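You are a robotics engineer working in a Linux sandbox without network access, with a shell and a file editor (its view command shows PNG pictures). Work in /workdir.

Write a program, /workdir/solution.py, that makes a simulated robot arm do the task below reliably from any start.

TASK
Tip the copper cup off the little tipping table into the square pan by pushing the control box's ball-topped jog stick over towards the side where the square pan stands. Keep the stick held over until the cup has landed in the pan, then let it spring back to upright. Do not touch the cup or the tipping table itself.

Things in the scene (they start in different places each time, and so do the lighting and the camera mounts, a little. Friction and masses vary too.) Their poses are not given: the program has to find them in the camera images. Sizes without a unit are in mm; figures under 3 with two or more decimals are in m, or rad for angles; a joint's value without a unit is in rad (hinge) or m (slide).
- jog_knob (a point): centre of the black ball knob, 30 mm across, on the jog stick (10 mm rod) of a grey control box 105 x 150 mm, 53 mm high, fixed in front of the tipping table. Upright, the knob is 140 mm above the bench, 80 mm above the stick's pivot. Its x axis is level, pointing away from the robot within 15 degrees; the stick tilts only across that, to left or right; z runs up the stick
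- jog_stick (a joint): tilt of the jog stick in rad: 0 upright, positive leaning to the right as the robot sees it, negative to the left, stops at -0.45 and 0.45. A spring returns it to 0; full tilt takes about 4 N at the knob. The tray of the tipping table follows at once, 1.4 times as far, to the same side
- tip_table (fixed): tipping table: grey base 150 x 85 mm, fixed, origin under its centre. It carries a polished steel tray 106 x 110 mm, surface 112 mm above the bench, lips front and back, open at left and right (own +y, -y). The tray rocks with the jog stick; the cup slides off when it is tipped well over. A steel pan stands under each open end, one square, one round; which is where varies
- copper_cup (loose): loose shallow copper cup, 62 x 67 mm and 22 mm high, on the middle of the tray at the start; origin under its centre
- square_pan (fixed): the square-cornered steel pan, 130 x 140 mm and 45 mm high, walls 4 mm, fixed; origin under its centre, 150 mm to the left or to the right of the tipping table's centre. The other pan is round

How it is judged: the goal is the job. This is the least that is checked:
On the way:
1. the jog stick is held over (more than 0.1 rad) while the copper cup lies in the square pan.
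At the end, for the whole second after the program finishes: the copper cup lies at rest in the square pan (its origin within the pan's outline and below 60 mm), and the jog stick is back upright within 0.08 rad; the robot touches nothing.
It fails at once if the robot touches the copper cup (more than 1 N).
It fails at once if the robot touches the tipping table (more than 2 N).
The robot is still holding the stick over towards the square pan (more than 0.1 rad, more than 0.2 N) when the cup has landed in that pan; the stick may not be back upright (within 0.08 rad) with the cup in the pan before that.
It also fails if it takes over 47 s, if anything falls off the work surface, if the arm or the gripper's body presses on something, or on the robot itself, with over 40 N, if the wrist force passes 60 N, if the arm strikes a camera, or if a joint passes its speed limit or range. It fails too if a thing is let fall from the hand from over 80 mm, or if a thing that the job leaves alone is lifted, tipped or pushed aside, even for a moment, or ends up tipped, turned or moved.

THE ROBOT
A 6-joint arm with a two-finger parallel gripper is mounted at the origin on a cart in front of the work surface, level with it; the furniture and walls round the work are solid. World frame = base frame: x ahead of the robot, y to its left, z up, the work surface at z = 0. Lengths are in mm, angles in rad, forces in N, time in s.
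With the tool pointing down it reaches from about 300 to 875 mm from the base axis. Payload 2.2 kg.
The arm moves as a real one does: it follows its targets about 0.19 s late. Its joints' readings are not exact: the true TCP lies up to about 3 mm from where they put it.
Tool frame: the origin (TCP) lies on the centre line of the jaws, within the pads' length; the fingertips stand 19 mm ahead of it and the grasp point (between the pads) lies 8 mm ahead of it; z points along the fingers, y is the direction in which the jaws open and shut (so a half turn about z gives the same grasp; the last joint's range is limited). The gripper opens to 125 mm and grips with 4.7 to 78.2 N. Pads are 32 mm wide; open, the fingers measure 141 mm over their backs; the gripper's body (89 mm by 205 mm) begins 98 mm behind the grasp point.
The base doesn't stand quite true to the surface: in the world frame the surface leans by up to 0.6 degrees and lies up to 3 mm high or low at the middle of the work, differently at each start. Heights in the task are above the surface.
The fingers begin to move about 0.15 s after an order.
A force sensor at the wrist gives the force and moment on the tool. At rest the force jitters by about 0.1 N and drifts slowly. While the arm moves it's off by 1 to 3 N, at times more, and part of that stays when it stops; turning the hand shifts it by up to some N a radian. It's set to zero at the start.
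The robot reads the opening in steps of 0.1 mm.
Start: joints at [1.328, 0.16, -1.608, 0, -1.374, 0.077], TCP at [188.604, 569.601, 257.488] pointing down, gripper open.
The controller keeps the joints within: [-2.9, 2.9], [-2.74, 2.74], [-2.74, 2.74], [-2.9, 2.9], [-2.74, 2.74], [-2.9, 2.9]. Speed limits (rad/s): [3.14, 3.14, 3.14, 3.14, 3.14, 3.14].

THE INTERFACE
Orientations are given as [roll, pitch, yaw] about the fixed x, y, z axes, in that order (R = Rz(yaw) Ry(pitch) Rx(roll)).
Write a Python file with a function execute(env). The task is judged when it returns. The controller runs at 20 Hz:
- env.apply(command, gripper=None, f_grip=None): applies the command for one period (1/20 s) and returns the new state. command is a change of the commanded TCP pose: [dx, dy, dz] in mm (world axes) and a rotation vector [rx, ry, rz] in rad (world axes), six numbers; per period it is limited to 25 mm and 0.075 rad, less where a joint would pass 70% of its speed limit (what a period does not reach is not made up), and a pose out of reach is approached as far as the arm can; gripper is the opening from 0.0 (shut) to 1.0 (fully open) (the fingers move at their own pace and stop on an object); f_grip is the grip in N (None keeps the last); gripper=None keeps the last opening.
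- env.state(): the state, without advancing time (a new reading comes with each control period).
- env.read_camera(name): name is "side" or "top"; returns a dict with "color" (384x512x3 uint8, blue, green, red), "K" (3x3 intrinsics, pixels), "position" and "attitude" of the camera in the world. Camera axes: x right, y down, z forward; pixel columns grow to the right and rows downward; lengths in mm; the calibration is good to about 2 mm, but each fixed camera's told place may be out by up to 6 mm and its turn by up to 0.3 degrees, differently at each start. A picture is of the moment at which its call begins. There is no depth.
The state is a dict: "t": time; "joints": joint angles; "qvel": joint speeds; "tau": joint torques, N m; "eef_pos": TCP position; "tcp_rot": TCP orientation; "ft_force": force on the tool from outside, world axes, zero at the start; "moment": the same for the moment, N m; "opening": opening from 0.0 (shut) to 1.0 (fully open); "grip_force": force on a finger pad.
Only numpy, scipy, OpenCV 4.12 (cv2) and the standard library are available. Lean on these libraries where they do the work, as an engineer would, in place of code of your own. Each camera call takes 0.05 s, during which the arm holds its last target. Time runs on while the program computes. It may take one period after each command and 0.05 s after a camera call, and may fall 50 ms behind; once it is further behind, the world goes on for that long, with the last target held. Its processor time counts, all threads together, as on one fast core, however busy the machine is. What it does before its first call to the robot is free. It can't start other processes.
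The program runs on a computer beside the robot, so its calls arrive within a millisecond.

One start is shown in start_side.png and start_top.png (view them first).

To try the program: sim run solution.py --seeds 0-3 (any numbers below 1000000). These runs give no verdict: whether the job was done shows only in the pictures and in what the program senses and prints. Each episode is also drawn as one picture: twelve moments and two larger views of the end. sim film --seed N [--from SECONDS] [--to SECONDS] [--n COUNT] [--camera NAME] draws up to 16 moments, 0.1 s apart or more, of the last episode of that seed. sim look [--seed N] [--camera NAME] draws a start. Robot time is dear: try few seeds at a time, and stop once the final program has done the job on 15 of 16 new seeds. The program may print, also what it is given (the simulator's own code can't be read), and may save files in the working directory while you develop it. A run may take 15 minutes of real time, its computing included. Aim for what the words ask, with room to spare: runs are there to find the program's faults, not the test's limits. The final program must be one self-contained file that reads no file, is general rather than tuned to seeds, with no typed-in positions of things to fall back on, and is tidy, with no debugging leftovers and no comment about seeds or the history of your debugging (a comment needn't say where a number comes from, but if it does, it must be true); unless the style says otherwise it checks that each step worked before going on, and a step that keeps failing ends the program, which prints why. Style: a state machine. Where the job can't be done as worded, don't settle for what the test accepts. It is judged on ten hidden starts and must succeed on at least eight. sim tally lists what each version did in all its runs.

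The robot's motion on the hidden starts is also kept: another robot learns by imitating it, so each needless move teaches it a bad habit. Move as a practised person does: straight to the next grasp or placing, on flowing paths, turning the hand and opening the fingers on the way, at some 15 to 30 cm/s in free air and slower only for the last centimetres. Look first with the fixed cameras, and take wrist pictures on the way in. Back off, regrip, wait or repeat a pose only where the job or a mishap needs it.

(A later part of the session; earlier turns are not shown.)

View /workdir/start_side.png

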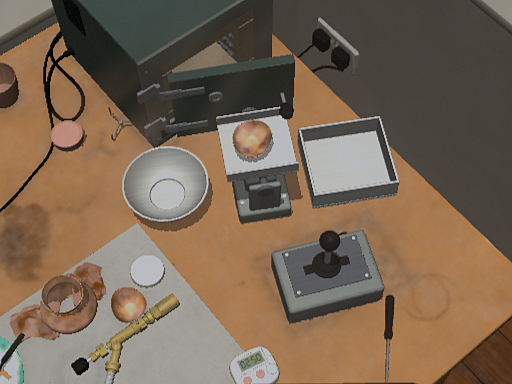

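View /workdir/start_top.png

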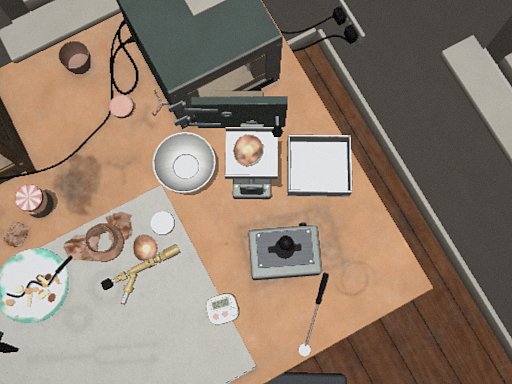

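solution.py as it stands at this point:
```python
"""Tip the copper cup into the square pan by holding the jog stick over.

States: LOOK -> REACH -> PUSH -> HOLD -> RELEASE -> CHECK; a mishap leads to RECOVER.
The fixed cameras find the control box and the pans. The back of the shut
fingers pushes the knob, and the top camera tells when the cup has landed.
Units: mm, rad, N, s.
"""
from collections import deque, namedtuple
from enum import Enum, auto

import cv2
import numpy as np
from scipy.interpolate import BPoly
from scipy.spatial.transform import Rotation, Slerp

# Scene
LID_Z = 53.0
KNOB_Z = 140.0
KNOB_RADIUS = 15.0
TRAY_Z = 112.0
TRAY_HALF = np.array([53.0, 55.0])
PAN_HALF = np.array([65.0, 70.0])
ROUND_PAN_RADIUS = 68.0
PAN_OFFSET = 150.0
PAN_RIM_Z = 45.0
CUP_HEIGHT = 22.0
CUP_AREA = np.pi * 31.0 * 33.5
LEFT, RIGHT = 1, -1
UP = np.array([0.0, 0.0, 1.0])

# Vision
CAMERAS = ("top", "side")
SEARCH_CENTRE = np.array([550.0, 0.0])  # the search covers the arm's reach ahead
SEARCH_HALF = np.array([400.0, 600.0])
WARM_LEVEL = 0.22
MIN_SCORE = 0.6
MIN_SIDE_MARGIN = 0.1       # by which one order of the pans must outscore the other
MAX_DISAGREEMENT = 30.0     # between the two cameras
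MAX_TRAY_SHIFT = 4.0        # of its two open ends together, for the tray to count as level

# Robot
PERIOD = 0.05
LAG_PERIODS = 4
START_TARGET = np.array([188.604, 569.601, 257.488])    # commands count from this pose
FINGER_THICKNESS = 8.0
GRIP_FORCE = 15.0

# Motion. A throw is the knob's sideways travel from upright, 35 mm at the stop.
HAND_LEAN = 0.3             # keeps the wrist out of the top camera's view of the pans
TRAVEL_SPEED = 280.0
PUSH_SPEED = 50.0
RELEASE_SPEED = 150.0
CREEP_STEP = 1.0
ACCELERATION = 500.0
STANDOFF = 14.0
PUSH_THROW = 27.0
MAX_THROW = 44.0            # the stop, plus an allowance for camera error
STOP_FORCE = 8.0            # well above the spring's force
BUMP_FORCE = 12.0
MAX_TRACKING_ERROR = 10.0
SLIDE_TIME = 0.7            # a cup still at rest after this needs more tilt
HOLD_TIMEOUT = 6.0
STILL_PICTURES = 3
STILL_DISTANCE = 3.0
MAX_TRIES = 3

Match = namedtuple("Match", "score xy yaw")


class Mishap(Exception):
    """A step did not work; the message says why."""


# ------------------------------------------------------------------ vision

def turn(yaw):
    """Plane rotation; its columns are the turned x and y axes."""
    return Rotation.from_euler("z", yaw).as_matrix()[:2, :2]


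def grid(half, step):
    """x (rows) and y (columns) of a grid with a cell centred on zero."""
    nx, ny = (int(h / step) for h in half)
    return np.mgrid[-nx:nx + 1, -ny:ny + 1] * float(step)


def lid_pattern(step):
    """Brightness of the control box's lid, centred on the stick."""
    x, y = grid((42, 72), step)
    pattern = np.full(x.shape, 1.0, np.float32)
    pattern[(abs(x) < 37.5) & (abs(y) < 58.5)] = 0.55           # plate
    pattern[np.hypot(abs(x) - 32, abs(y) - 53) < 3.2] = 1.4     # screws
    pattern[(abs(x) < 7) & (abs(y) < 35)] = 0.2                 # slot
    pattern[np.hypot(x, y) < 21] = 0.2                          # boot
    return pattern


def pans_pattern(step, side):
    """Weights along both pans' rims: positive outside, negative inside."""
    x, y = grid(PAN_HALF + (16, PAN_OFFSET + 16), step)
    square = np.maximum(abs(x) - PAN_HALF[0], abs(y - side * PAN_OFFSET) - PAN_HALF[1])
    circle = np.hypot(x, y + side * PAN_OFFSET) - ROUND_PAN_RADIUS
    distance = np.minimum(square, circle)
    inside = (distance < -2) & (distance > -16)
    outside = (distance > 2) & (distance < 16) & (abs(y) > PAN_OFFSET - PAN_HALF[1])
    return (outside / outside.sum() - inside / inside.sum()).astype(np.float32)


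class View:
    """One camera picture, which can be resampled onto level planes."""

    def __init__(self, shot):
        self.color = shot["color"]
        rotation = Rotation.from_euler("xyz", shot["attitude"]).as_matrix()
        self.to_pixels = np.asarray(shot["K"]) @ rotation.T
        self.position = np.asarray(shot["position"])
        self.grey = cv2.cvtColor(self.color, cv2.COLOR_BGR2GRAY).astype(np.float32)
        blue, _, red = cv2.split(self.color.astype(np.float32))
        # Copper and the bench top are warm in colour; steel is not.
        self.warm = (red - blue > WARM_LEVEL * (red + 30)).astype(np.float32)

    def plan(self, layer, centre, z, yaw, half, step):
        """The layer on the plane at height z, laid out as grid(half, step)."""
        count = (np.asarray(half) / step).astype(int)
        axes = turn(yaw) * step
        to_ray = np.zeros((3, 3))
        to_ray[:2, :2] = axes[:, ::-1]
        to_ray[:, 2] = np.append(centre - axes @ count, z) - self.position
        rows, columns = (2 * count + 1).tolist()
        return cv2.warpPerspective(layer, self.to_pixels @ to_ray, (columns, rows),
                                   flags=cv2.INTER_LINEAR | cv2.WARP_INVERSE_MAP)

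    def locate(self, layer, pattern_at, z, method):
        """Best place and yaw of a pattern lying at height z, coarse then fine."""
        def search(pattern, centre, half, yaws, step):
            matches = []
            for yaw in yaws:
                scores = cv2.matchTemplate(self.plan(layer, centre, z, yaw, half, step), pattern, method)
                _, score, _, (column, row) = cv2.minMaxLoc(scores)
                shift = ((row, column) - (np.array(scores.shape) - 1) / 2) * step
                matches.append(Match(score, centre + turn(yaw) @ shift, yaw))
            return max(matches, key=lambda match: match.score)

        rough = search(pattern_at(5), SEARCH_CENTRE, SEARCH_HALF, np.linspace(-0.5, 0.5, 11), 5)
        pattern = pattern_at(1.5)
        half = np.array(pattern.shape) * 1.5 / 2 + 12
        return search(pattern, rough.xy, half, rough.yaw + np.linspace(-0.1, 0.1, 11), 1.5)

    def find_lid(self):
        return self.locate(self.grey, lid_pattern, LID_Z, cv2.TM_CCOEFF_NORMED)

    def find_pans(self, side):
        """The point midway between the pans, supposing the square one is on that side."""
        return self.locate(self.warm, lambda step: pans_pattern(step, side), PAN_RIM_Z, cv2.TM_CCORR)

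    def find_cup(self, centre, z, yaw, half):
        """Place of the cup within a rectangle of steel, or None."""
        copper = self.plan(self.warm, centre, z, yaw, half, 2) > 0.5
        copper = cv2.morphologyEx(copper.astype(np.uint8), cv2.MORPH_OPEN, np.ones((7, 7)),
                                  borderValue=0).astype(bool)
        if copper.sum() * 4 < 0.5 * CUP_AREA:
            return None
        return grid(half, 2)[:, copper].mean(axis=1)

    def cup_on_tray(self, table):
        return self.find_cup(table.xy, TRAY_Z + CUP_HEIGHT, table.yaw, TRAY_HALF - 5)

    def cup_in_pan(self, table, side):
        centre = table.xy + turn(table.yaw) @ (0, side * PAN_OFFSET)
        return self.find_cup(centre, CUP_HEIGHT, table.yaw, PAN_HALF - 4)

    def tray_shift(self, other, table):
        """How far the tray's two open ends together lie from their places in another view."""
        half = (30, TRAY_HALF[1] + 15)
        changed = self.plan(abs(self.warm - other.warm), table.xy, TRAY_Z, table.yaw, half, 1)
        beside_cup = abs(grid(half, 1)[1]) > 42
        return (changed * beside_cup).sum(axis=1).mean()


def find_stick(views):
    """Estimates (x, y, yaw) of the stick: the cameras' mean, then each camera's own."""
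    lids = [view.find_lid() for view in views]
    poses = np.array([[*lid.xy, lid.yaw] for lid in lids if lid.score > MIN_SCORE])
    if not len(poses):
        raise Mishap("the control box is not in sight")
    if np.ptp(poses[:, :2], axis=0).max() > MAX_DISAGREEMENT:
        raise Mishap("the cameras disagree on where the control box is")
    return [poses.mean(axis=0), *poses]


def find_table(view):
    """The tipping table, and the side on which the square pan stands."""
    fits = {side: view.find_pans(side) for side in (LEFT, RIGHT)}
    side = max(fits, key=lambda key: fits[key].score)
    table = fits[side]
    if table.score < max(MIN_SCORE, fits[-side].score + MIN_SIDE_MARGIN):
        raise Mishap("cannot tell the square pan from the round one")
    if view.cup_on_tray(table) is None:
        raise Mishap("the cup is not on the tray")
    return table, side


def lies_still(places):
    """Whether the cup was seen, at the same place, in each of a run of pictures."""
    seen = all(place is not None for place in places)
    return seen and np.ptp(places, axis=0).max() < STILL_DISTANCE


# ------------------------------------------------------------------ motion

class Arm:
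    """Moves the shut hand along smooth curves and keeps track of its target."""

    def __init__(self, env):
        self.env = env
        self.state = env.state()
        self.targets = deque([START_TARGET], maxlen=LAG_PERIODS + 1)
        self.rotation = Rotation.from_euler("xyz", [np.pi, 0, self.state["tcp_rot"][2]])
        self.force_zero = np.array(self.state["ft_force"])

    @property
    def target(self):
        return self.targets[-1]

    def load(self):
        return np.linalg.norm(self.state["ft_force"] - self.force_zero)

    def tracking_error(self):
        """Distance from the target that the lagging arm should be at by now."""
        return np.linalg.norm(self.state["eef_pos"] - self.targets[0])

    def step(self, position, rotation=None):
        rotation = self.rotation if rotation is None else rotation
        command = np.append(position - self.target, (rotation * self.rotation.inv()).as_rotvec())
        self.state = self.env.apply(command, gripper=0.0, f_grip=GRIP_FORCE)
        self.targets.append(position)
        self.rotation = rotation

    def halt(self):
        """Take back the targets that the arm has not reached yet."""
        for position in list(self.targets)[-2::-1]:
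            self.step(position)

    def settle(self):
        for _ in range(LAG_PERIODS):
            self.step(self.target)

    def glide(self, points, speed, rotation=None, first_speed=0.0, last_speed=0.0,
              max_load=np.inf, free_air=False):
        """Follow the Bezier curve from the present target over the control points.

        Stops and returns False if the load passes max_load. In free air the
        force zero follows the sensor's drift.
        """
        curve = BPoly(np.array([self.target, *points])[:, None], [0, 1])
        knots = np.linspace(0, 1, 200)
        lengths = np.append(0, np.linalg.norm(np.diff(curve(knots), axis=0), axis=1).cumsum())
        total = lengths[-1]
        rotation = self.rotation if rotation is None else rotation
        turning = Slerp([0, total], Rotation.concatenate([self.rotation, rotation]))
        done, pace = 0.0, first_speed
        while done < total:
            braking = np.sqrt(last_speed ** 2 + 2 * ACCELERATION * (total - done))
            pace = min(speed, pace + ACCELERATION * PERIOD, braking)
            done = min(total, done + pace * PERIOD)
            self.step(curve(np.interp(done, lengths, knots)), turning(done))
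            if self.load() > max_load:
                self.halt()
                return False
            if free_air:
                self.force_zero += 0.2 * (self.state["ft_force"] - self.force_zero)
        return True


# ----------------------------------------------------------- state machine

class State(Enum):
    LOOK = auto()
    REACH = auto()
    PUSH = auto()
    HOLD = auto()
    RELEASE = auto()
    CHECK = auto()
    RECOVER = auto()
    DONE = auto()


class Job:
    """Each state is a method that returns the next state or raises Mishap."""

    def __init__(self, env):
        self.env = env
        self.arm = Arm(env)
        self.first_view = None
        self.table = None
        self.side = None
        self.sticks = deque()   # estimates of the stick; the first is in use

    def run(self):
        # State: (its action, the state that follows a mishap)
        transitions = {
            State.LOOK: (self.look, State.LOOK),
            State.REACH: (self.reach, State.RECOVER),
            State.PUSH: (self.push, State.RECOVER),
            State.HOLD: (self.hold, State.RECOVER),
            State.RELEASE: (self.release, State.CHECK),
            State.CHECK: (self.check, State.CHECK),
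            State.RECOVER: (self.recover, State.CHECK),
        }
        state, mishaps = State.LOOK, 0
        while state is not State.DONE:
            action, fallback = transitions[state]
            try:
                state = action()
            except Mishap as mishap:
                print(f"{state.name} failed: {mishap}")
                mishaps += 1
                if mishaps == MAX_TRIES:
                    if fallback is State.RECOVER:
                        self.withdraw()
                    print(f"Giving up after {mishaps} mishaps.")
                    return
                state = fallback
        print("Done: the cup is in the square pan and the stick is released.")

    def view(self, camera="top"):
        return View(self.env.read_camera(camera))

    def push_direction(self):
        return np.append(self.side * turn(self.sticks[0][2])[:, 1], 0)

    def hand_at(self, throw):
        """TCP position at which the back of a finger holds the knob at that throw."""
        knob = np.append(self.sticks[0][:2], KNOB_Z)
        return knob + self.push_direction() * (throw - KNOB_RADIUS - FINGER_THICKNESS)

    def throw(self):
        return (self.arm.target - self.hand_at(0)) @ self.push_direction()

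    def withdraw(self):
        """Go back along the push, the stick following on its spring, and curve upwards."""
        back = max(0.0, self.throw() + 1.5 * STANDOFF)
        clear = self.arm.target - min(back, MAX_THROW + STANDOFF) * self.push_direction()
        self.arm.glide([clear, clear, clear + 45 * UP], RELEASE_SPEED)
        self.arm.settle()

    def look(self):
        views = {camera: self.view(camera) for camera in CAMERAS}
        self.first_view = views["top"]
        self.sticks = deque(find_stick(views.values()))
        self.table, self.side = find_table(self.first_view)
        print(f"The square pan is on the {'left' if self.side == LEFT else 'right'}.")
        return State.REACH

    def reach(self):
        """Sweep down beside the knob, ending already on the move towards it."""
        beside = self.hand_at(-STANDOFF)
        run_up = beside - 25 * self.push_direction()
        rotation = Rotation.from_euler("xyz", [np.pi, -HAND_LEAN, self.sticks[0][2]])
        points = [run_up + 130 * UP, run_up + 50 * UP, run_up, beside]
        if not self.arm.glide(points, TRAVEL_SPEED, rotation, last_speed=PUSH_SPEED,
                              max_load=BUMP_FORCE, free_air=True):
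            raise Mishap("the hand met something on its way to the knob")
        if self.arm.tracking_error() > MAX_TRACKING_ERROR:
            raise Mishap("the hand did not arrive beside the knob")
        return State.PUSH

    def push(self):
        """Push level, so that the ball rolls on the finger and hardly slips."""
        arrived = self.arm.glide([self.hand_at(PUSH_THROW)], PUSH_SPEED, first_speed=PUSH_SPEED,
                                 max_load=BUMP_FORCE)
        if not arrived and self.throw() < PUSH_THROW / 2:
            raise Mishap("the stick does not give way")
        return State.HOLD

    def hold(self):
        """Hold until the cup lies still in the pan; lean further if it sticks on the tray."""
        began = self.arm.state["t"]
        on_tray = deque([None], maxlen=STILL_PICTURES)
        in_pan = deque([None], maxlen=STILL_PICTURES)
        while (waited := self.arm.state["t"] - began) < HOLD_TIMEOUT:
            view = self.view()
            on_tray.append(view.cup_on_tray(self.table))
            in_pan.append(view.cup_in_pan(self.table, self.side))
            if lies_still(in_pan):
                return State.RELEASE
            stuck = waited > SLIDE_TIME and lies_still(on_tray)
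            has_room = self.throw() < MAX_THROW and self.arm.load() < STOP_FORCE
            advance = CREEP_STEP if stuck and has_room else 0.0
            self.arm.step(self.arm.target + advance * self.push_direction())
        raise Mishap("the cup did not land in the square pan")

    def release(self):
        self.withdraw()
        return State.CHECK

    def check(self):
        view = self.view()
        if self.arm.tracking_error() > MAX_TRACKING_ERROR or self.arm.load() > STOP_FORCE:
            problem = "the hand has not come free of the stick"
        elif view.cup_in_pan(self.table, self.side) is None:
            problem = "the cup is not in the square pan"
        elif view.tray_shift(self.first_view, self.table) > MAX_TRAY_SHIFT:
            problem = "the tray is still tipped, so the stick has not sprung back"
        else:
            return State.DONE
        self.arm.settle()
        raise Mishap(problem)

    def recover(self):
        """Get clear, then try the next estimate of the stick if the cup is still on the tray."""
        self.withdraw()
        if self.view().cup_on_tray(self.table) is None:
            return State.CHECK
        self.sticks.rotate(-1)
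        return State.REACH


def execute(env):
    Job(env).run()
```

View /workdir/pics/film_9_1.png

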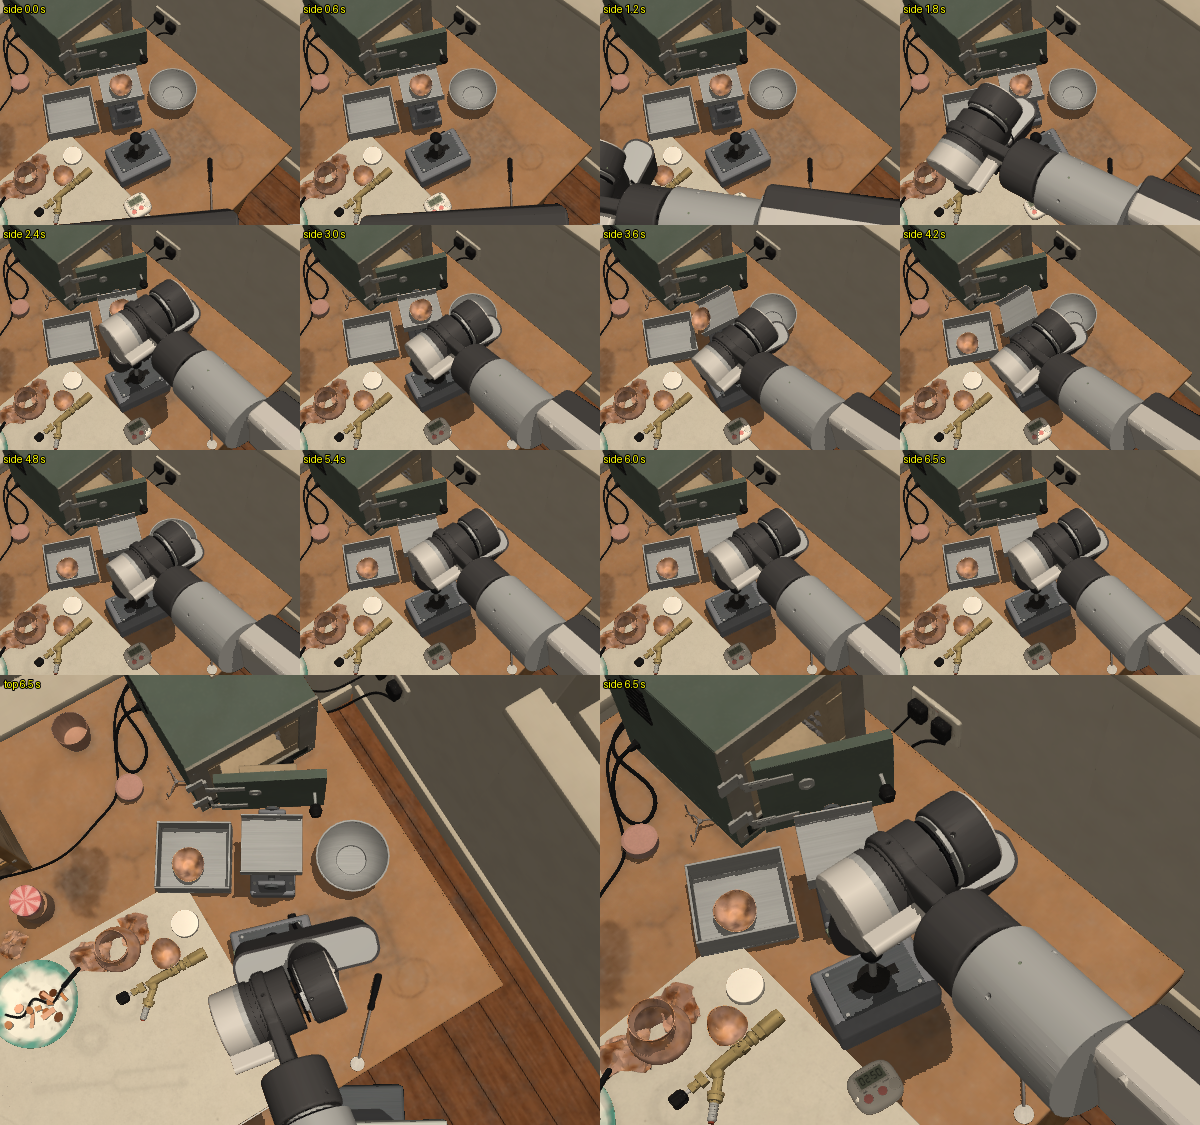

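```bash
cd /workdir; python3 - <<'E'
s=open('solution.py').read()
def rep(a,b):
    global s
    assert s.count(a)==1,a
    s=s.replace(a,b)
rep('''        """Go back along the push, the stick following on its spring, and curve upwards."""
        back = max(0.0, self.throw() + 1.5 * STANDOFF)
        clear = self.arm.target - min(back, MAX_THROW + STANDOFF) * self.push_direction()
        self.arm.glide([clear, clear, clear + 45 * UP], RELEASE_SPEED)
        self.arm.settle()
''','''        """Undo any push, the stick following on its spring, and curve upwards."""
        clear = self.hand_at(-1.5 * STANDOFF) if self.pushing else self.arm.target
        self.arm.glide([clear, clear, clear + LIFT * UP], RELEASE_SPEED)
        self.arm.settle()
        self.pushing = False
''')
rep("the first is in use\n","the first is in use\n        self.pushing = False\n")
rep("        arrived = self.arm","        self.pushing = True\n        arrived = self.arm")
rep('Push level, so that the ball rolls on the finger and hardly slips.','Push the knob well over, but short of its stop, in one level stroke.')
rep("STANDOFF = 14.0\n","STANDOFF = 14.0\nLIFT = 45.0\n")
rep("PUSH_THROW = 27.0","PUSH_THROW = 26.0")
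rep("MAX_TRAY_SHIFT = 4.0","MAX_TRAY_SHIFT = 2.0")
rep("        points = [run_up + 130 * UP, run_up + 50 * UP, run_up, beside]","        height = (self.arm.target[2] - KNOB_Z) * UP\n        points = [run_up + 1.15 * height, run_up + 0.45 * height, run_up, beside]")
rep('''            has_room = self.throw() < MAX_THROW and self.arm.load() < STOP_FORCE
            advance = CREEP_STEP if stuck and has_room else 0.0
''','''            if self.arm.load() > BUMP_FORCE:
                advance = -CREEP_STEP
            elif stuck and self.throw() < MAX_THROW and self.arm.load() < STOP_FORCE:
                advance = CREEP_STEP
            else:
                advance = 0.0
''')
open('solution.py','w').write(s)
E
mk(){ cat solution.py > $1; cat >> $1 <<E

_fs=find_stick
def find_stick(v):
    r=_fs(v); r[0]=r[0]+np.array([$2,$3,0]); return r
E
cat logger.py >> $1; }
mk inj_a.py 0 13; mk inj_b.py 0 12; mk inj_c.py -45 0
sim run inj_a.py --seeds 2; sim run inj_b.py --seeds 3; sim run inj_c.py --seeds 4; python3 ana.py 091968 ac6305 eaa3a0;  python3 ana.py -v ac6305 | tail -45 | head -32
```

```text
seed 2: ran (9.2 s)
  peaks (forces smoothed over 0.04 s; joint_speed as a share of its limit): {'wrist_N': 2.42, 'joint_speed': 0.19}
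  printed:
    The square pan is on the right.
    Done: the cup is in the square pan and the stick is released.
    log 091968
seed 2 drawn, picture: /workdir/pics/film_10_2.png
1 run
seed 3: ran (7.1 s)
  peaks (forces smoothed over 0.04 s; joint_speed as a share of its limit): {'wrist_N': 6.93, 'joint_speed': 0.25}
  printed:
    The square pan is on the left.
    Done: the cup is in the square pan and the stick is released.
    log ac6305
seed 3 drawn, picture: /workdir/pics/film_11_3.png
1 run
seed 4: ran (15.55 s)
  peaks (forces smoothed over 0.04 s; joint_speed as a share of its limit): {'wrist_N': 4.58, 'joint_speed': 0.24}
  printed:
    The square pan is on the left.
    HOLD failed: the cup did not land in the square pan
    Done: the cup is in the square pan and the stick is released.
    log eaa3a0
seed 4 drawn, picture: /workdir/pics/film_12_4.png
1 run
091968 side -1 stick [ 4.6732e+02 -5.1800e+00 -2.0000e-01] dis [-1. -7.] lid [0.89, 0.8] pans 0.87/0.48 throw 27.1 F [ 0.6 -1.4  2.6] hold 3.65 seen 6.25 rel 6.75 area 0.87 shift 7.2->0.1 Fend 1.8
ac6305 side 1 stick [ 4.5797e+02 -2.6870e+01  4.0000e-02] dis [-1. -2.] lid [0.92, 0.83] pans 0.87/0.49 throw 36.8 F [ 1.2 -5.4  0.1] hold 4.00 seen 4.20 rel 4.70 area 0.88 shift 17.4->0.3 Fend 2.4
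eaa3a0 side 1 stick [ 4.7157e+02  4.2140e+01 -2.1000e-01] dis [-3.  2.] lid [0.92, 0.85] pans 0.88/0.53 throw 34.7 F [0.2 0.1 0.9] hold 3.75 seen 12.95 rel 13.15 area 0.79 shift 15.1->0.1 Fend 1.1
3.15 v 91 w0.008 [ -1.8 -12.7  20.4] [-0.1  0.8  0.1] op 0.00 err 3.9
3.20 v 27 w0.002 [ -1.8 -11.7  13.4] [ 0.2  0.  -0.5] op 0.00 err 4.7
3.25 v 50 w0.000 [-1.8 -9.6  8.5] [ 0.7  0.4 -0.9] op 0.00 err 5.0
3.30 v 50 w0.000 [-1.4 -7.1  5.8] [0.6 1.1 0.1] op 0.00 err 5.0
3.35 v 50 w0.000 [-0.7 -4.7  4.5] [0.  0.5 0.3] op 0.00 err 4.8
3.40 v 50 w0.000 [ 0.2 -2.1  3.8] [0.2 0.9 0.8] op 0.00 err 3.8
3.45 v 50 w0.000 [0.6 0.6 3.2] [-0.2  1.3  1.2] op 0.00 err 3.2
3.50 v 50 w0.000 [0.9 3.1 2.6] [-0.1 -0.6  2.2] op 0.00 err 2.6
3.55 v 50 w0.000 [1.1 5.5 2.2] [-0.4  0.4  3.1] op 0.00 err 2.3
3.60 v 50 w0.000 [1.2 8.2 1.8] [-0.1 -0.4  3.2] op 0.00 err 1.9
3.65 v 50 w0.000 [ 1.3 10.9  1.4] [ 0.7 -1.3  3.4] op 0.00 err 1.7
3.70 v 50 w0.000 [ 1.3 13.5  1.2] [ 0.8 -0.9  3.3] op 0.00 err 1.5
3.75 v 50 w0.000 [ 1.3 16.1  1. ] [ 0.4 -0.8  3.8] op 0.00 err 1.4
3.80 v 50 w0.000 [ 1.3 18.7  0.9] [ 1.1 -0.6  3.6] op 0.00 err 1.4
3.85 v 50 w0.000 [ 1.3 21.2  0.8] [ 0.5 -1.8  3.5] op 0.00 err 1.4
3.90 v 50 w0.000 [ 1.2 23.8  0.7] [ 1.8 -1.6  3. ] op 0.00 err 1.3
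3.95 v 50 w0.000 [ 1.2 26.4  0.4] [ 2.7 -1.8  1.6] op 0.00 err 1.2
4.00 v 50 w0.000 [ 1.1 28.9  0.2] [ 4.  -2.9  0.1] op 0.00 err 1.1
4.10 v  0 w0.000 [ 0.5 33.5 -0.3] [ 2.  -3.1  0.1] op 0.00 err 3.0
4.20 v  0 w0.000 [ 0.3 36.3 -0.6] [ 3.2 -3.5 -0.9] op 0.00 err 3.4
4.30 v  0 w0.000 [ 0.1 36.8 -0.5] [ 1.3 -5.   0.5] op 0.00 err 1.4
4.40 v  0 w0.000 [ 0.1 36.8 -0.5] [ 1.3 -5.5 -0.1] op 0.00 err 1.3
4.50 v  0 w0.000 [ 0.1 36.8 -0.5] [ 1.  -5.5 -0.1] op 0.00 err 1.3
4.60 v  0 w0.000 [ 0.1 36.8 -0.5] [ 1.2 -5.7 -0.1] op 0.00 err 1.3
4.70 v  0 w0.000 [ 0.1 36.8 -0.5] [ 1.1 -5.3  0.1] op 0.00 err 1.3
4.80 v 25 w0.000 [ 0.1 36.8 -0.5] [ 1.1 -5.6 -0.2] op 0.00 err 1.3
4.85 v 50 w0.000 [ 0.1 36.8 -0.5] [ 1.  -5.4 -0.2] op 0.00 err 1.3
4.90 v 75 w0.000 [ 0.1 36.8 -0.5] [ 0.9 -4.2 -0.2] op 0.00 err 1.3
4.95 v100 w0.000 [ 0.1 36.5 -0.5] [ 0.2 -1.3  1.1] op 0.00 err 1.6
5.00 v125 w0.000 [ 0.2 35.  -0.3] [ 0.2 -0.3  3.2] op 0.00 err 1.8
5.05 v150 w0.000 [ 0.1 32.2 -0.3] [1.  0.3 2.2] op 0.00 err 2.1
5.10 v150 w0.000 [-0.2 27.9 -0.6] [0.4 0.3 1.6] op 0.00 err 2.7
```

```bash
cd /workdir; sed -n '/- motion$/,$p' solution.py; sim run solution.py --seeds 100-105
```

```text
# ------------------------------------------------------------------ motion

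class Arm:
    """Moves the shut hand along smooth curves and keeps track of its target."""

    def __init__(self, env):
        self.env = env
        self.state = env.state()
        self.targets = deque([START_TARGET], maxlen=LAG_PERIODS + 1)
        self.rotation = Rotation.from_euler("xyz", [np.pi, 0, self.state["tcp_rot"][2]])
        self.force_zero = np.array(self.state["ft_force"])

    @property
    def target(self):
        return self.targets[-1]

    def load(self):
        return np.linalg.norm(self.state["ft_force"] - self.force_zero)

    def tracking_error(self):
        """Distance from the target that the lagging arm should be at by now."""
        return np.linalg.norm(self.state["eef_pos"] - self.targets[0])

    def step(self, position, rotation=None):
        rotation = self.rotation if rotation is None else rotation
        command = np.append(position - self.target, (rotation * self.rotation.inv()).as_rotvec())
        self.state = self.env.apply(command, gripper=0.0, f_grip=GRIP_FORCE)
        self.targets.append(position)
        self.rotation = rotation

    def halt(self):
        """Take back the targets that the arm has not reached yet."""
        for position in list(self.targets)[-2::-1]:
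            self.step(position)

    def settle(self):
        for _ in range(LAG_PERIODS):
            self.step(self.target)

    def glide(self, points, speed, rotation=None, first_speed=0.0, last_speed=0.0,
              max_load=np.inf, free_air=False):
        """Follow the Bezier curve from the present target over the control points.

        Stops and returns False if the load passes max_load. In free air the
        force zero follows the sensor's drift.
        """
        curve = BPoly(np.array([self.target, *points])[:, None], [0, 1])
        knots = np.linspace(0, 1, 200)
        lengths = np.append(0, np.linalg.norm(np.diff(curve(knots), axis=0), axis=1).cumsum())
        total = lengths[-1]
        rotation = self.rotation if rotation is None else rotation
        turning = Slerp([0, total], Rotation.concatenate([self.rotation, rotation]))
        done, pace = 0.0, first_speed
        while done < total:
            braking = np.sqrt(last_speed ** 2 + 2 * ACCELERATION * (total - done))
            pace = min(speed, pace + ACCELERATION * PERIOD, braking)
            done = min(total, done + pace * PERIOD)
            self.step(curve(np.interp(done, lengths, knots)), turning(done))
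            if self.load() > max_load:
                self.halt()
                return False
            if free_air:
                self.force_zero += 0.2 * (self.state["ft_force"] - self.force_zero)
        return True


# ----------------------------------------------------------- state machine

class State(Enum):
    LOOK = auto()
    REACH = auto()
    PUSH = auto()
    HOLD = auto()
    RELEASE = auto()
    CHECK = auto()
    RECOVER = auto()
    DONE = auto()


class Job:
    """Each state is a method that returns the next state or raises Mishap."""

    def __init__(self, env):
        self.env = env
        self.arm = Arm(env)
        self.first_view = None
        self.table = None
        self.side = None
        self.sticks = deque()   # estimates of the stick; the first is in use
        self.pushing = False

    def run(self):
        # State: (its action, the state that follows a mishap)
        transitions = {
            State.LOOK: (self.look, State.LOOK),
            State.REACH: (self.reach, State.RECOVER),
            State.PUSH: (self.push, State.RECOVER),
            State.HOLD: (self.hold, State.RECOVER),
            State.RELEASE: (self.release, State.CHECK),
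            State.CHECK: (self.check, State.CHECK),
            State.RECOVER: (self.recover, State.CHECK),
        }
        state, mishaps = State.LOOK, 0
        while state is not State.DONE:
            action, fallback = transitions[state]
            try:
                state = action()
            except Mishap as mishap:
                print(f"{state.name} failed: {mishap}")
                mishaps += 1
                if mishaps == MAX_TRIES:
                    if fallback is State.RECOVER:
                        self.withdraw()
                    print(f"Giving up after {mishaps} mishaps.")
                    return
                state = fallback
        print("Done: the cup is in the square pan and the stick is released.")

    def view(self, camera="top"):
        return View(self.env.read_camera(camera))

    def push_direction(self):
        return np.append(self.side * turn(self.sticks[0][2])[:, 1], 0)

    def hand_at(self, throw):
        """TCP position at which the back of a finger holds the knob at that throw."""
        knob = np.append(self.sticks[0][:2], KNOB_Z)
        return knob + self.push_direction() * (throw - KNOB_RADIUS - FINGER_THICKNESS)

    def throw(self):
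        return (self.arm.target - self.hand_at(0)) @ self.push_direction()

    def withdraw(self):
        """Undo any push, the stick following on its spring, and curve upwards."""
        clear = self.hand_at(-1.5 * STANDOFF) if self.pushing else self.arm.target
        self.arm.glide([clear, clear, clear + LIFT * UP], RELEASE_SPEED)
        self.arm.settle()
        self.pushing = False

    def look(self):
        views = {camera: self.view(camera) for camera in CAMERAS}
        self.first_view = views["top"]
        self.sticks = deque(find_stick(views.values()))
        self.table, self.side = find_table(self.first_view)
        print(f"The square pan is on the {'left' if self.side == LEFT else 'right'}.")
        return State.REACH

    def reach(self):
        """Sweep down beside the knob, ending already on the move towards it."""
        beside = self.hand_at(-STANDOFF)
        run_up = beside - 25 * self.push_direction()
        rotation = Rotation.from_euler("xyz", [np.pi, -HAND_LEAN, self.sticks[0][2]])
        height = (self.arm.target[2] - KNOB_Z) * UP
        points = [run_up + 1.15 * height, run_up + 0.45 * height, run_up, beside]
        if not self.arm.glide(points, TRAVEL_SPEED, rotation, last_speed=PUSH_SPEED,
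                              max_load=BUMP_FORCE, free_air=True):
            raise Mishap("the hand met something on its way to the knob")
        if self.arm.tracking_error() > MAX_TRACKING_ERROR:
            raise Mishap("the hand did not arrive beside the knob")
        return State.PUSH

    def push(self):
        """Push the knob well over, but short of its stop, in one level stroke."""
        self.pushing = True
        arrived = self.arm.glide([self.hand_at(PUSH_THROW)], PUSH_SPEED, first_speed=PUSH_SPEED,
                                 max_load=BUMP_FORCE)
        if not arrived and self.throw() < PUSH_THROW / 2:
            raise Mishap("the stick does not give way")
        return State.HOLD

    def hold(self):
        """Hold until the cup lies still in the pan; lean further if it sticks on the tray."""
        began = self.arm.state["t"]
        on_tray = deque([None], maxlen=STILL_PICTURES)
        in_pan = deque([None], maxlen=STILL_PICTURES)
        while (waited := self.arm.state["t"] - began) < HOLD_TIMEOUT:
            view = self.view()
            on_tray.append(view.cup_on_tray(self.table))
            in_pan.append(view.cup_in_pan(self.table, self.side))
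            if lies_still(in_pan):
                return State.RELEASE
            stuck = waited > SLIDE_TIME and lies_still(on_tray)
            if self.arm.load() > BUMP_FORCE:
                advance = -CREEP_STEP
            elif stuck and self.throw() < MAX_THROW and self.arm.load() < STOP_FORCE:
                advance = CREEP_STEP
            else:
                advance = 0.0
            self.arm.step(self.arm.target + advance * self.push_direction())
        raise Mishap("the cup did not land in the square pan")

    def release(self):
        self.withdraw()
        return State.CHECK

    def check(self):
        view = self.view()
        if self.arm.tracking_error() > MAX_TRACKING_ERROR or self.arm.load() > STOP_FORCE:
            problem = "the hand has not come free of the stick"
        elif view.cup_in_pan(self.table, self.side) is None:
            problem = "the cup is not in the square pan"
        elif view.tray_shift(self.first_view, self.table) > MAX_TRAY_SHIFT:
            problem = "the tray is still tipped, so the stick has not sprung back"
        else:
            return State.DONE
        self.arm.settle()
        raise Mishap(problem)

    def recover(self):
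        """Get clear, then try the next estimate of the stick if the cup is still on the tray."""
        self.withdraw()
        if self.view().cup_on_tray(self.table) is None:
            return State.CHECK
        self.sticks.rotate(-1)
        return State.REACH


def execute(env):
    Job(env).run()
seed 100: ran (7.1 s)
  peaks (forces smoothed over 0.04 s; joint_speed as a share of its limit): {'wrist_N': 3.46, 'joint_speed': 0.22}
  printed:
    The square pan is on the left.
    Done: the cup is in the square pan and the stick is released.
seed 101: ran (7.1 s)
  peaks (forces smoothed over 0.04 s; joint_speed as a share of its limit): {'wrist_N': 3.44, 'joint_speed': 0.24}
  printed:
    The square pan is on the left.
    Done: the cup is in the square pan and the stick is released.
seed 102: ran (10.3 s)
  peaks (forces smoothed over 0.04 s; joint_speed as a share of its limit): {'wrist_N': 4.74, 'joint_speed': 0.23}
  printed:
    The square pan is on the left.
    CHECK failed: the tray is still tipped, so the stick has not sprung back
    CHECK failed: the tray is still tipped, so the stick has not sprung back
    CHECK failed: the tray is still tipped, so the stick has not sprung back
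    Giving up after 3 mishaps.
seed 103: ran (8.55 s)
  peaks (forces smoothed over 0.04 s; joint_speed as a share of its limit): {'wrist_N': 2.22, 'joint_speed': 0.23}
  printed:
    The square pan is on the right.
    Done: the cup is in the square pan and the stick is released.
seed 104: ran (6.9 s)
  peaks (forces smoothed over 0.04 s; joint_speed as a share of its limit): {'wrist_N': 3.97, 'joint_speed': 0.17}
  printed:
    The square pan is on the right.
    Done: the cup is in the square pan and the stick is released.
seed 105: ran (6.45 s)
  peaks (forces smoothed over 0.04 s; joint_speed as a share of its limit): {'wrist_N': 3.55, 'joint_speed': 0.17}
  printed:
    The square pan is on the right.
    Done: the cup is in the square pan and the stick is released.
seed 100 drawn, picture: /workdir/pics/film_18_100.png
seed 101 drawn, picture: /workdir/pics/film_18_101.png
seed 102 drawn, picture: /workdir/pics/film_18_102.png
seed 103 drawn, picture: /workdir/pics/film_18_103.png
seed 104 drawn, picture: /workdir/pics/film_18_104.png
seed 105 drawn, picture: /workdir/pics/film_18_105.png
6 run
```

View /workdir/pics/film_18_102.png

View /workdir/pics/film_18_103.png

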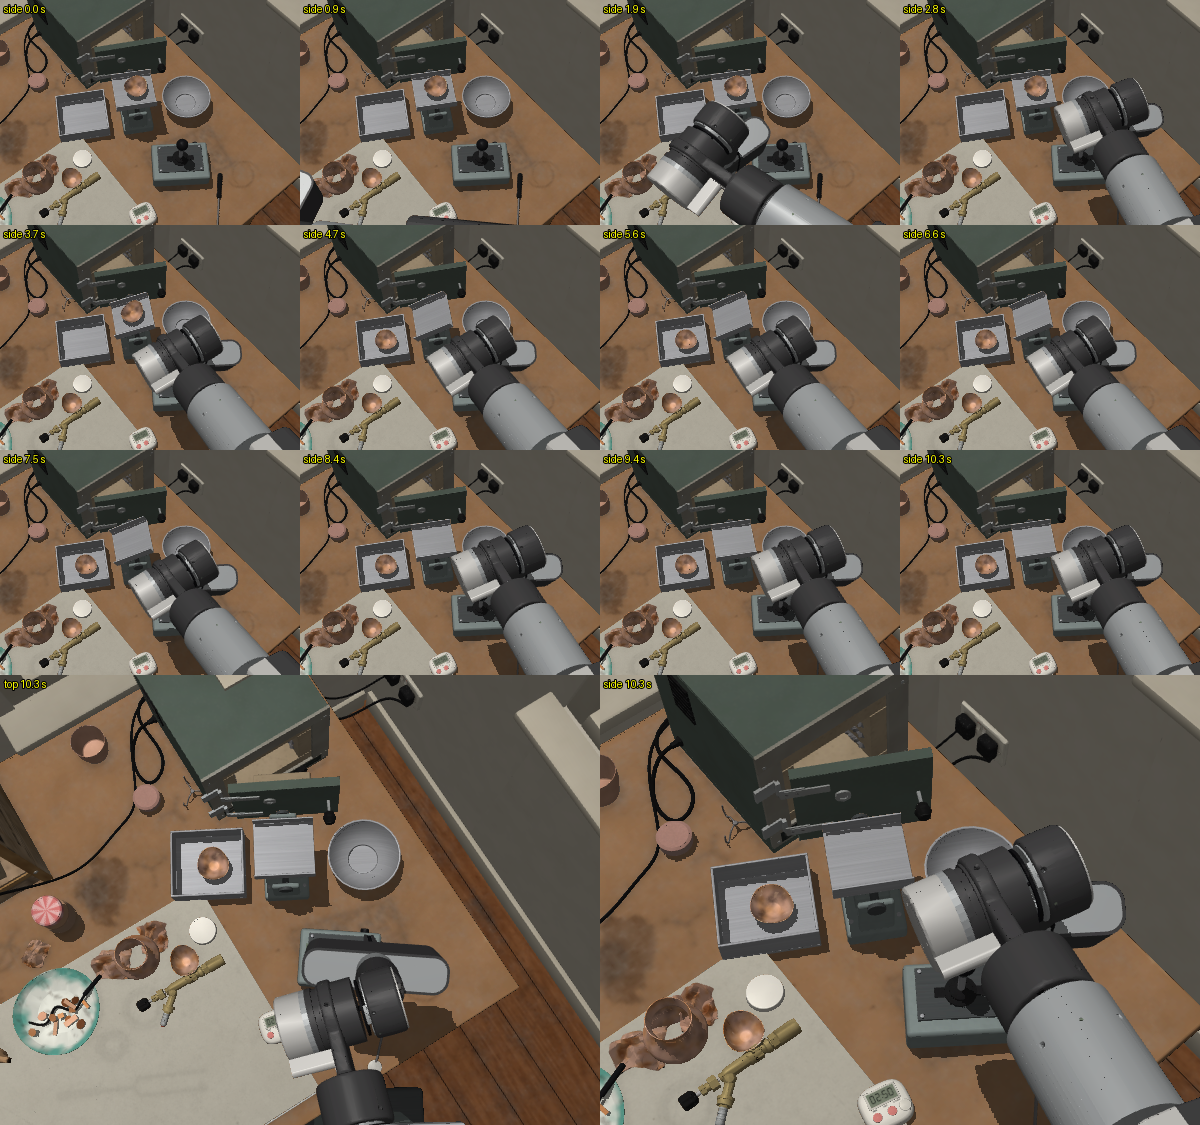

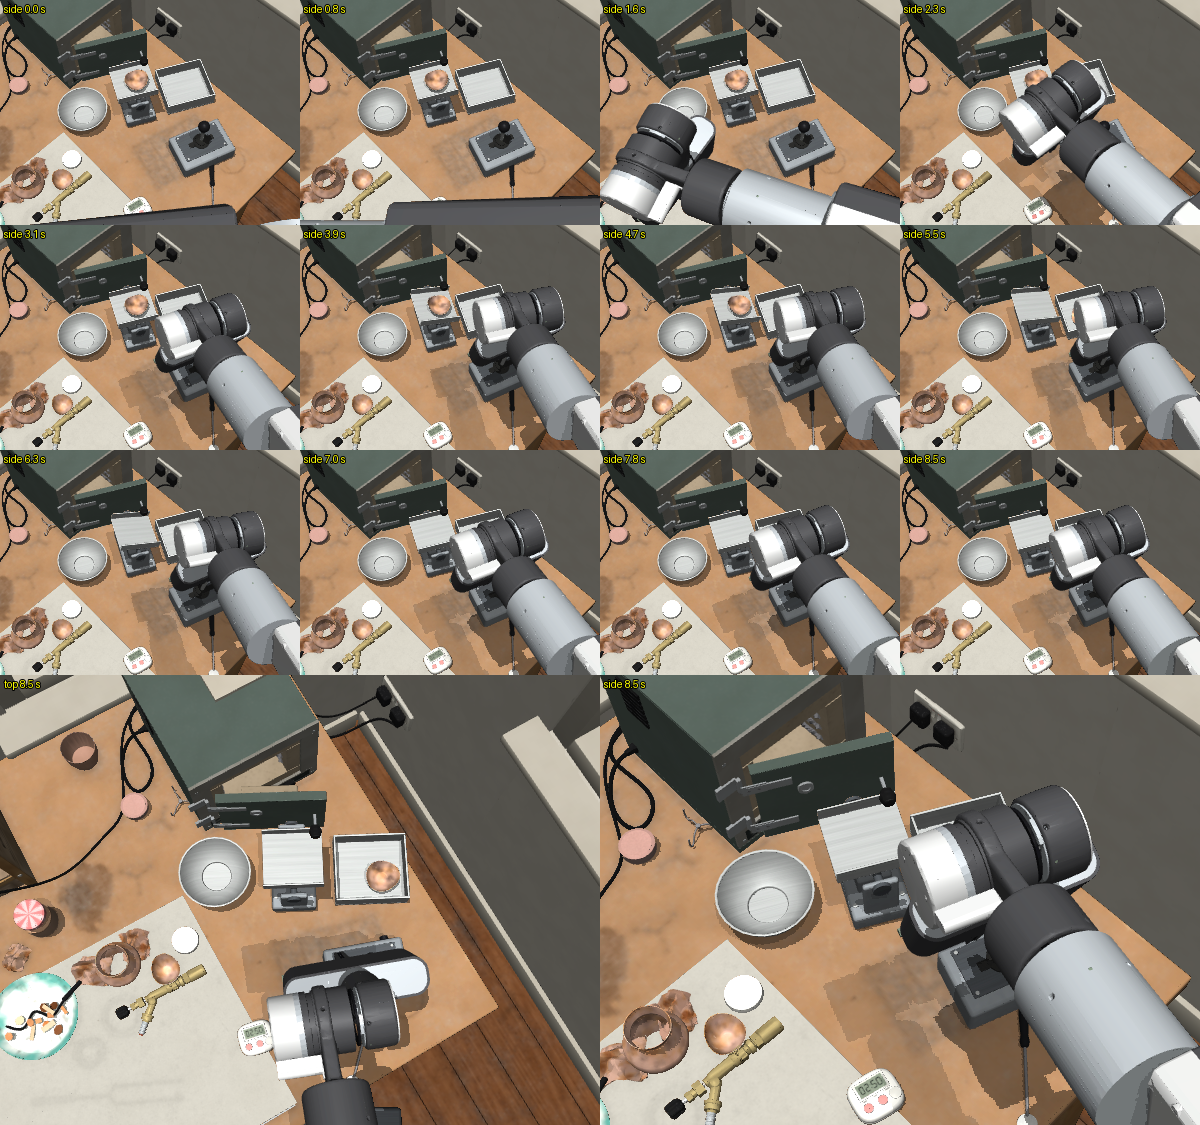

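```bash
cd /workdir; python3 - <<'E'
s=open('solution.py').read()
def rep(a,b):
    global s
    assert s.count(a)==1,a
    s=s.replace(a,b)
rep("def tray_shift(self, other, table)","def tray_shift(self, first, table)")
rep("from their places in another view","from their places in the first view")
rep("self.warm - other.warm","self.warm - first.warm")
rep("beside_cup = abs(grid(half, 1)[1]) > 42","beside_cup = abs(grid(half, 1)[1] - first.cup_on_tray(table)[1]) > 42")
rep("PUSH_THROW = 26.0","PUSH_THROW = 29.0")
rep("SLIDE_TIME = 0.7 ","SLIDE_TIME = 0.5 ")
rep("STILL_PICTURES = 3\n","LANDED_PICTURES = 5         # in a row with the cup in the pan, 0.1 s apart\nSTILL_PICTURES = 3\n")
rep("in_pan = deque([None], maxlen=STILL_PICTURES)","in_pan = deque([False], maxlen=LANDED_PICTURES)")
rep("""self.side))
            if lies_still(in_pan):""","""self.side) is not None)
            if all(in_pan):""")
rep("until the cup lies still in the pan","until the cup stays in the pan")
open('solution.py','w').write(s)
E
cat solution.py logger.py > dev.py; sim run dev.py --seeds 102-103 | tee out.txt; H=$(awk '$1=="log"{print $2}' out.txt); python3 ana.py $H
python3 - $H <<'E'
import sys,pickle
from solution import *
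_,_,p=pickle.load(open(f'data/log_{sys.argv[1]}.pkl','rb')); V=[View(x[2]) for x in p]; tb,s=find_table(V[0])
print('cup at start',V[0].cup_on_tray(tb))
for x,v in zip(p[2:],V[2:]): print(round(x[0],2),v.cup_in_pan(tb,s))
E
```

```text
seed 102: ran (7.75 s)
  peaks (forces smoothed over 0.04 s; joint_speed as a share of its limit): {'wrist_N': 5.42, 'joint_speed': 0.23}
  printed:
    The square pan is on the left.
    CHECK failed: the tray is still tipped, so the stick has not sprung back
    CHECK failed: the tray is still tipped, so the stick has not sprung back
    CHECK failed: the tray is still tipped, so the stick has not sprung back
    Giving up after 3 mishaps.
    log 541e89
seed 103: ran (7.95 s)
  peaks (forces smoothed over 0.04 s; joint_speed as a share of its limit): {'wrist_N': 2.52, 'joint_speed': 0.23}
  printed:
    The square pan is on the right.
    Done: the cup is in the square pan and the stick is released.
    log 4f316e
seed 102 drawn, picture: /workdir/pics/film_20_102.png
seed 103 drawn, picture: /workdir/pics/film_20_103.png
2 run
541e89 side 1 stick [ 4.6178e+02  5.7340e+01 -1.0000e-01] dis [ 8. 13.] lid [0.91, 0.82] pans 0.79/0.52 throw 28.7 F [ 0.3 -0.5 -0.8] hold 3.85 seen 4.25 rel 5.95 area 0.81 shift 3.6->3.8 Fend 0.8
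4f316e side -1 stick [ 4.5936e+02 -1.4820e+01  1.8000e-01] dis [6. 4.] lid [0.91, 0.83] pans 0.90/0.49 throw 28.9 F [ 0.4 -2.1  0.9] hold 3.75 seen 4.55 rel 5.55 area 0.81 shift 5.6->0.0 Fend 0.8
cup at start [ 6.09278351 -9.03092784]
3.85 None
3.95 None
4.05 None
4.15 None
4.25 [11.15720524 -8.41484716]
4.35 [ 16.56722689 -11.27731092]
4.45 [ 11.19622642 -11.56226415]
4.55 [ 11.46025878 -11.14972274]
4.65 [ 13.10492505 -10.92933619]
5.7 [ 11.36986301 -10.36399217]
5.95 [13.31779661 -9.92372881]
6.2 [ 11.97348485 -12.04545455]
```

```bash
cd /workdir; python3 - <<'E'
import pickle
from solution import *
_,_,p=pickle.load(open('data/log_541e89.pkl','rb')); V=[View(x[2]) for x in p]; tb,s=find_table(V[0])
rows=[]
for v in (V[0],V[10],V[-1]):
    f=lambda l:v.plan(l,tb.xy,112,tb.yaw,(80,230),.6)[::-1,::-1]
    rows.append(np.hstack([f(v.color),cv2.cvtColor((f(v.warm)*255).astype('u1'),8)]))
cv2.imwrite('pics/o.png',np.vstack(rows))
E
```

View /workdir/pics/o.png

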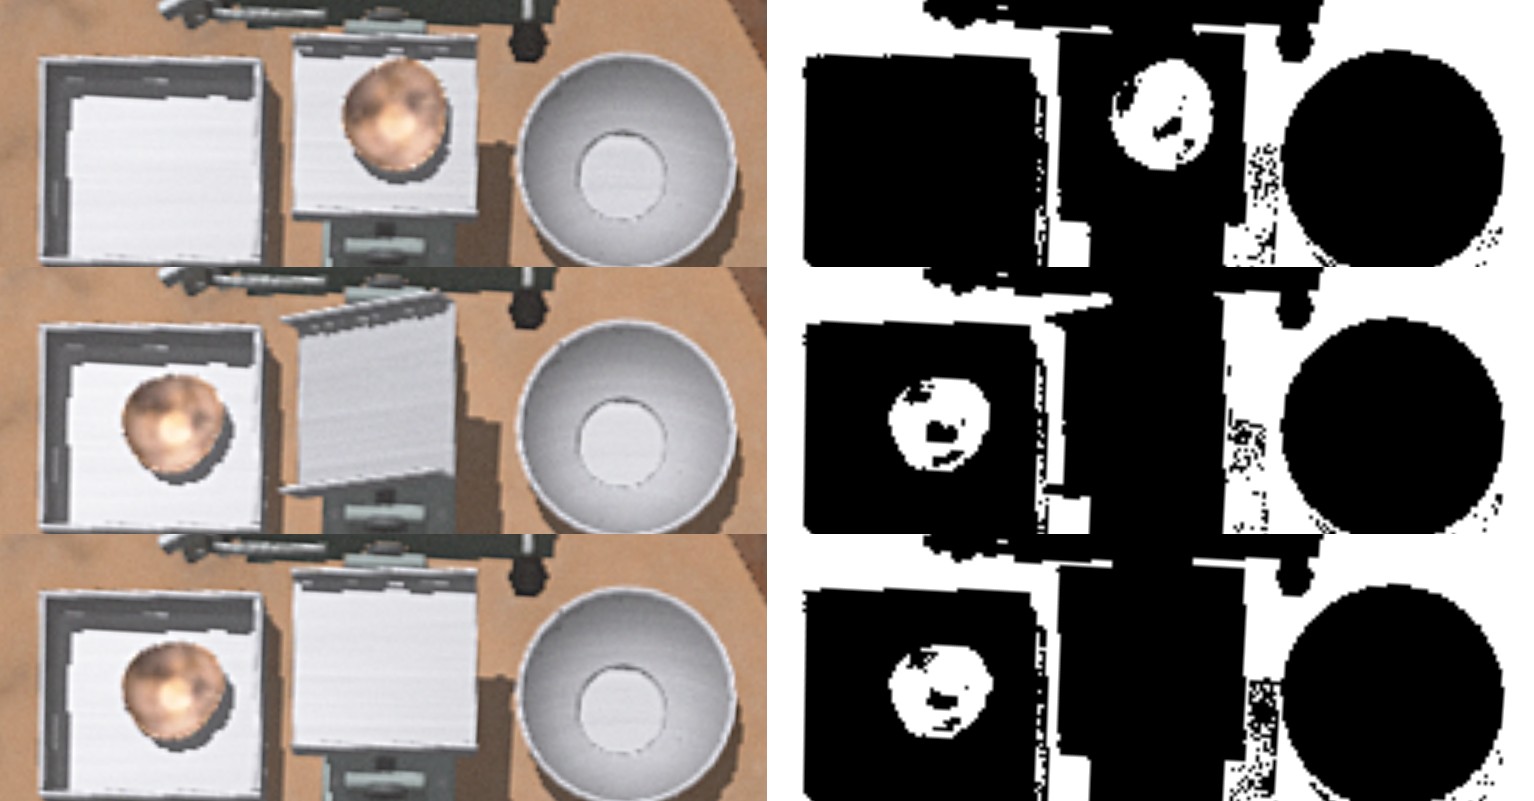

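```bash
cd /workdir; python3 - <<'E'
import pickle,glob
from solution import *
for f in sorted(glob.glob('data/log*.pkl'))+['data/s5.pkl']:
    d=pickle.load(open(f,'rb')); shots=[d['top']]*2 if isinstance(d,dict) else [d[2][0][2],d[2][-1][2]]
    v=View(shots[0]); tb,s=find_table(v)
    def W(c):
        b,_,r=cv2.split(cv2.blur(c.astype('f4'),(3,3))); return (r-b)/(r+10)
    w=W(v.color); c=tb.xy+turn(tb.yaw)@(0,s*150); cup=tb.xy+turn(tb.yaw)@v.cup_on_tray(tb)
    q=lambda a,p:np.percentile(a,p).round(2)
    v2=View(shots[1])
    print(f[-10:],'neutral',q(w[v.grey>100],5),q(W(v2.color)[v2.grey>100],5),'steel',q(v.plan(w,c,22,tb.yaw,(55,55),2),[50,99]),'cup',q(v.plan(w,cup,134,tb.yaw,(20,20),2),[1,10,50]),'gap',q(np.r_[tuple(v.plan(w,tb.xy+turn(tb.yaw)@(0,k*63),112,tb.yaw,(30,2),2) for k in(1,-1))],[5,50]))
E
```

```text
091968.pkl neutral -0.0 -0.0 steel [0.02 0.03] cup [0.17 0.27 0.31] gap [0.35 0.37]
4f316e.pkl neutral -0.04 -0.03 steel [0.01 0.01] cup [0.18 0.23 0.3 ] gap [0.36 0.38]
541e89.pkl neutral -0.03 -0.03 steel [-0.02 -0.01] cup [0.2  0.24 0.28] gap [0.24 0.29]
876700.pkl neutral 0.02 0.02 steel [0.03 0.03] cup [0.29 0.31 0.34] gap [0.37 0.39]
ac6305.pkl neutral -0.03 -0.03 steel [0.   0.01] cup [0.16 0.25 0.3 ] gap [0.35 0.36]
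c7a955.pkl neutral -0.02 -0.01 steel [-0. -0.] cup [0.26 0.28 0.31] gap [0.34 0.36]
eaa3a0.pkl neutral -0.07 -0.07 steel [-0.01 -0.01] cup [0.14 0.21 0.3 ] gap [0.36 0.37]
ata/s5.pkl neutral -0.02 -0.02 steel [0.   0.01] cup [0.12 0.2  0.32] gap [0.38 0.4 ]
```

```bash
cd /workdir; sed -i 's/^WARM_LEVEL = 0.22/WARM_LEVEL = 0.13/; s/(red + 30)/(red + 10)/; s/cv2.split(self.color.astype(np.float32))/cv2.split(cv2.blur(self.color.astype(np.float32), (3, 3)))/' solution.py
sed -i 's/Push the knob well over, but short of its stop, in one level stroke./Push the knob most of the way to its stop in one level stroke./' solution.py
python3 - <<'E'
import pickle,glob
from solution import *
for f in sorted(glob.glob('data/log*.pkl')):
    p=pickle.load(open(f,'rb'))[2]; R=[]
    T=[x[0] for x in p]; h=max(i for i in range(len(p)-1) if T[i+1]-T[i]>.8)
    for g in [(1,1,1),(1.04,1,.96),(.96,1,1.04),(.6,.6,.6),(1.2,1.2,1.2)]:
        a,sd,m,b=[View({**p[i][2],'color':np.clip(p[i][2]['color']*np.array(g),0,255).astype('u1')}) for i in (0,1,h,-1)]
        tb,s=find_table(a); c=tb.xy+turn(tb.yaw)@(0,s*150)
        assert a.cup_in_pan(tb,s) is None and b.cup_in_pan(tb,s) is not None and b.cup_on_tray(tb) is None and len(find_stick([a,sd]))==3
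        R.append([s,tb.score,tb.score-a.find_pans(-s).score,b.plan(b.warm,c,22,tb.yaw,PAN_HALF-4,2).sum()*4/CUP_AREA,m.tray_shift(a,tb),b.tray_shift(a,tb)])
    R=np.array(R); print(f[-10:],'min',R.min(0).round(2),'max',R.max(0).round(2))
E
```

```text
091968.pkl min [-1.    0.89  0.39  0.92  6.83  0.07] max [-1.    0.97  0.44  1.11  7.07  0.32]
4f316e.pkl min [-1.    0.92  0.43  0.88  5.05  0.07] max [-1.    0.97  0.46  1.09  6.01  0.51]
541e89.pkl min [1.   0.83 0.31 0.9  7.08 0.07] max [1.   0.9  0.41 1.07 9.76 0.58]
876700.pkl min [ 1.    0.88  0.39  0.98 13.21  0.12] max [ 1.    0.97  0.44  1.14 16.99  0.32]
ac6305.pkl min [ 1.    0.88  0.39  0.94 17.55  0.06] max [ 1.    0.96  0.43  1.1  18.05  0.26]
c7a955.pkl min [-1.    0.81  0.33  0.96  7.51  0.07] max [-1.    0.95  0.45  1.09  8.25  0.3 ]
eaa3a0.pkl min [ 1.    0.9   0.36  0.86 13.5   0.  ] max [ 1.    0.94  0.43  1.05 15.57  0.54]
```

```bash
cd /workdir; : > final.txt; for r in 200-203 204-207 208-211 212-215; do sim run solution.py --seeds $r >> final.txt; grep -qiE "fail|giving|error" final.txt && break; done; sed 's/(forces smoothed.*limit)//' final.txt | grep -v drawn
```

```text
seed 200: ran (7.0 s)
  peaks : {'wrist_N': 5.39, 'joint_speed': 0.21}
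  printed:
    The square pan is on the left.
    Done: the cup is in the square pan and the stick is released.
seed 201: ran (6.85 s, 0.05 s of it while the program computed)
  peaks : {'wrist_N': 6.17, 'joint_speed': 0.22}
  printed:
    The square pan is on the left.
    Done: the cup is in the square pan and the stick is released.
seed 202: ran (6.75 s, 0.05 s of it while the program computed)
  peaks : {'wrist_N': 3.32, 'joint_speed': 0.2}
  printed:
    The square pan is on the right.
    Done: the cup is in the square pan and the stick is released.
seed 203: ran (6.9 s)
  peaks : {'wrist_N': 11.91, 'joint_speed': 0.24}
  printed:
    The square pan is on the left.
    Done: the cup is in the square pan and the stick is released.
4 run
seed 204: ran (6.7 s)
  peaks : {'wrist_N': 4.88, 'joint_speed': 0.2}
  printed:
    The square pan is on the left.
    Done: the cup is in the square pan and the stick is released.
seed 205: ran (7.05 s)
  peaks : {'wrist_N': 6.53, 'joint_speed': 0.24}
  printed:
    The square pan is on the left.
    Done: the cup is in the square pan and the stick is released.
seed 206: ran (6.7 s)
  peaks : {'wrist_N': 4.5, 'joint_speed': 0.19}
  printed:
    The square pan is on the right.
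    Done: the cup is in the square pan and the stick is released.
seed 207: ran (6.75 s, 0.05 s of it while the program computed)
  peaks : {'wrist_N': 3.25, 'joint_speed': 0.2}
  printed:
    The square pan is on the right.
    Done: the cup is in the square pan and the stick is released.
4 run
seed 208: ran (6.65 s, 0.05 s of it while the program computed)
  peaks : {'wrist_N': 4.0, 'joint_speed': 0.18}
  printed:
    The square pan is on the right.
    Done: the cup is in the square pan and the stick is released.
seed 209: ran (6.85 s)
  peaks : {'wrist_N': 4.2, 'joint_speed': 0.22}
  printed:
    The square pan is on the left.
    Done: the cup is in the square pan and the stick is released.
seed 210: ran (6.8 s)
  peaks : {'wrist_N': 4.1, 'joint_speed': 0.22}
  printed:
    The square pan is on the left.
    Done: the cup is in the square pan and the stick is released.
seed 211: ran (6.75 s)
  peaks : {'wrist_N': 5.1, 'joint_speed': 0.21}
  printed:
    The square pan is on the right.
    Done: the cup is in the square pan and the stick is released.
4 run
seed 212: ran (6.75 s)
  peaks : {'wrist_N': 4.64, 'joint_speed': 0.22}
  printed:
    The square pan is on the right.
    Done: the cup is in the square pan and the stick is released.
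seed 213: ran (6.45 s)
  peaks : {'wrist_N': 3.79, 'joint_speed': 0.17}
  printed:
    The square pan is on the right.
    Done: the cup is in the square pan and the stick is released.
seed 214: ran (6.7 s)
  peaks : {'wrist_N': 3.8, 'joint_speed': 0.22}
  printed:
    The square pan is on the right.
    Done: the cup is in the square pan and the stick is released.
seed 215: ran (7.0 s)
  peaks : {'wrist_N': 3.66, 'joint_speed': 0.24}
  printed:
    The square pan is on the right.
    Done: the cup is in the square pan and the stick is released.
4 run
```

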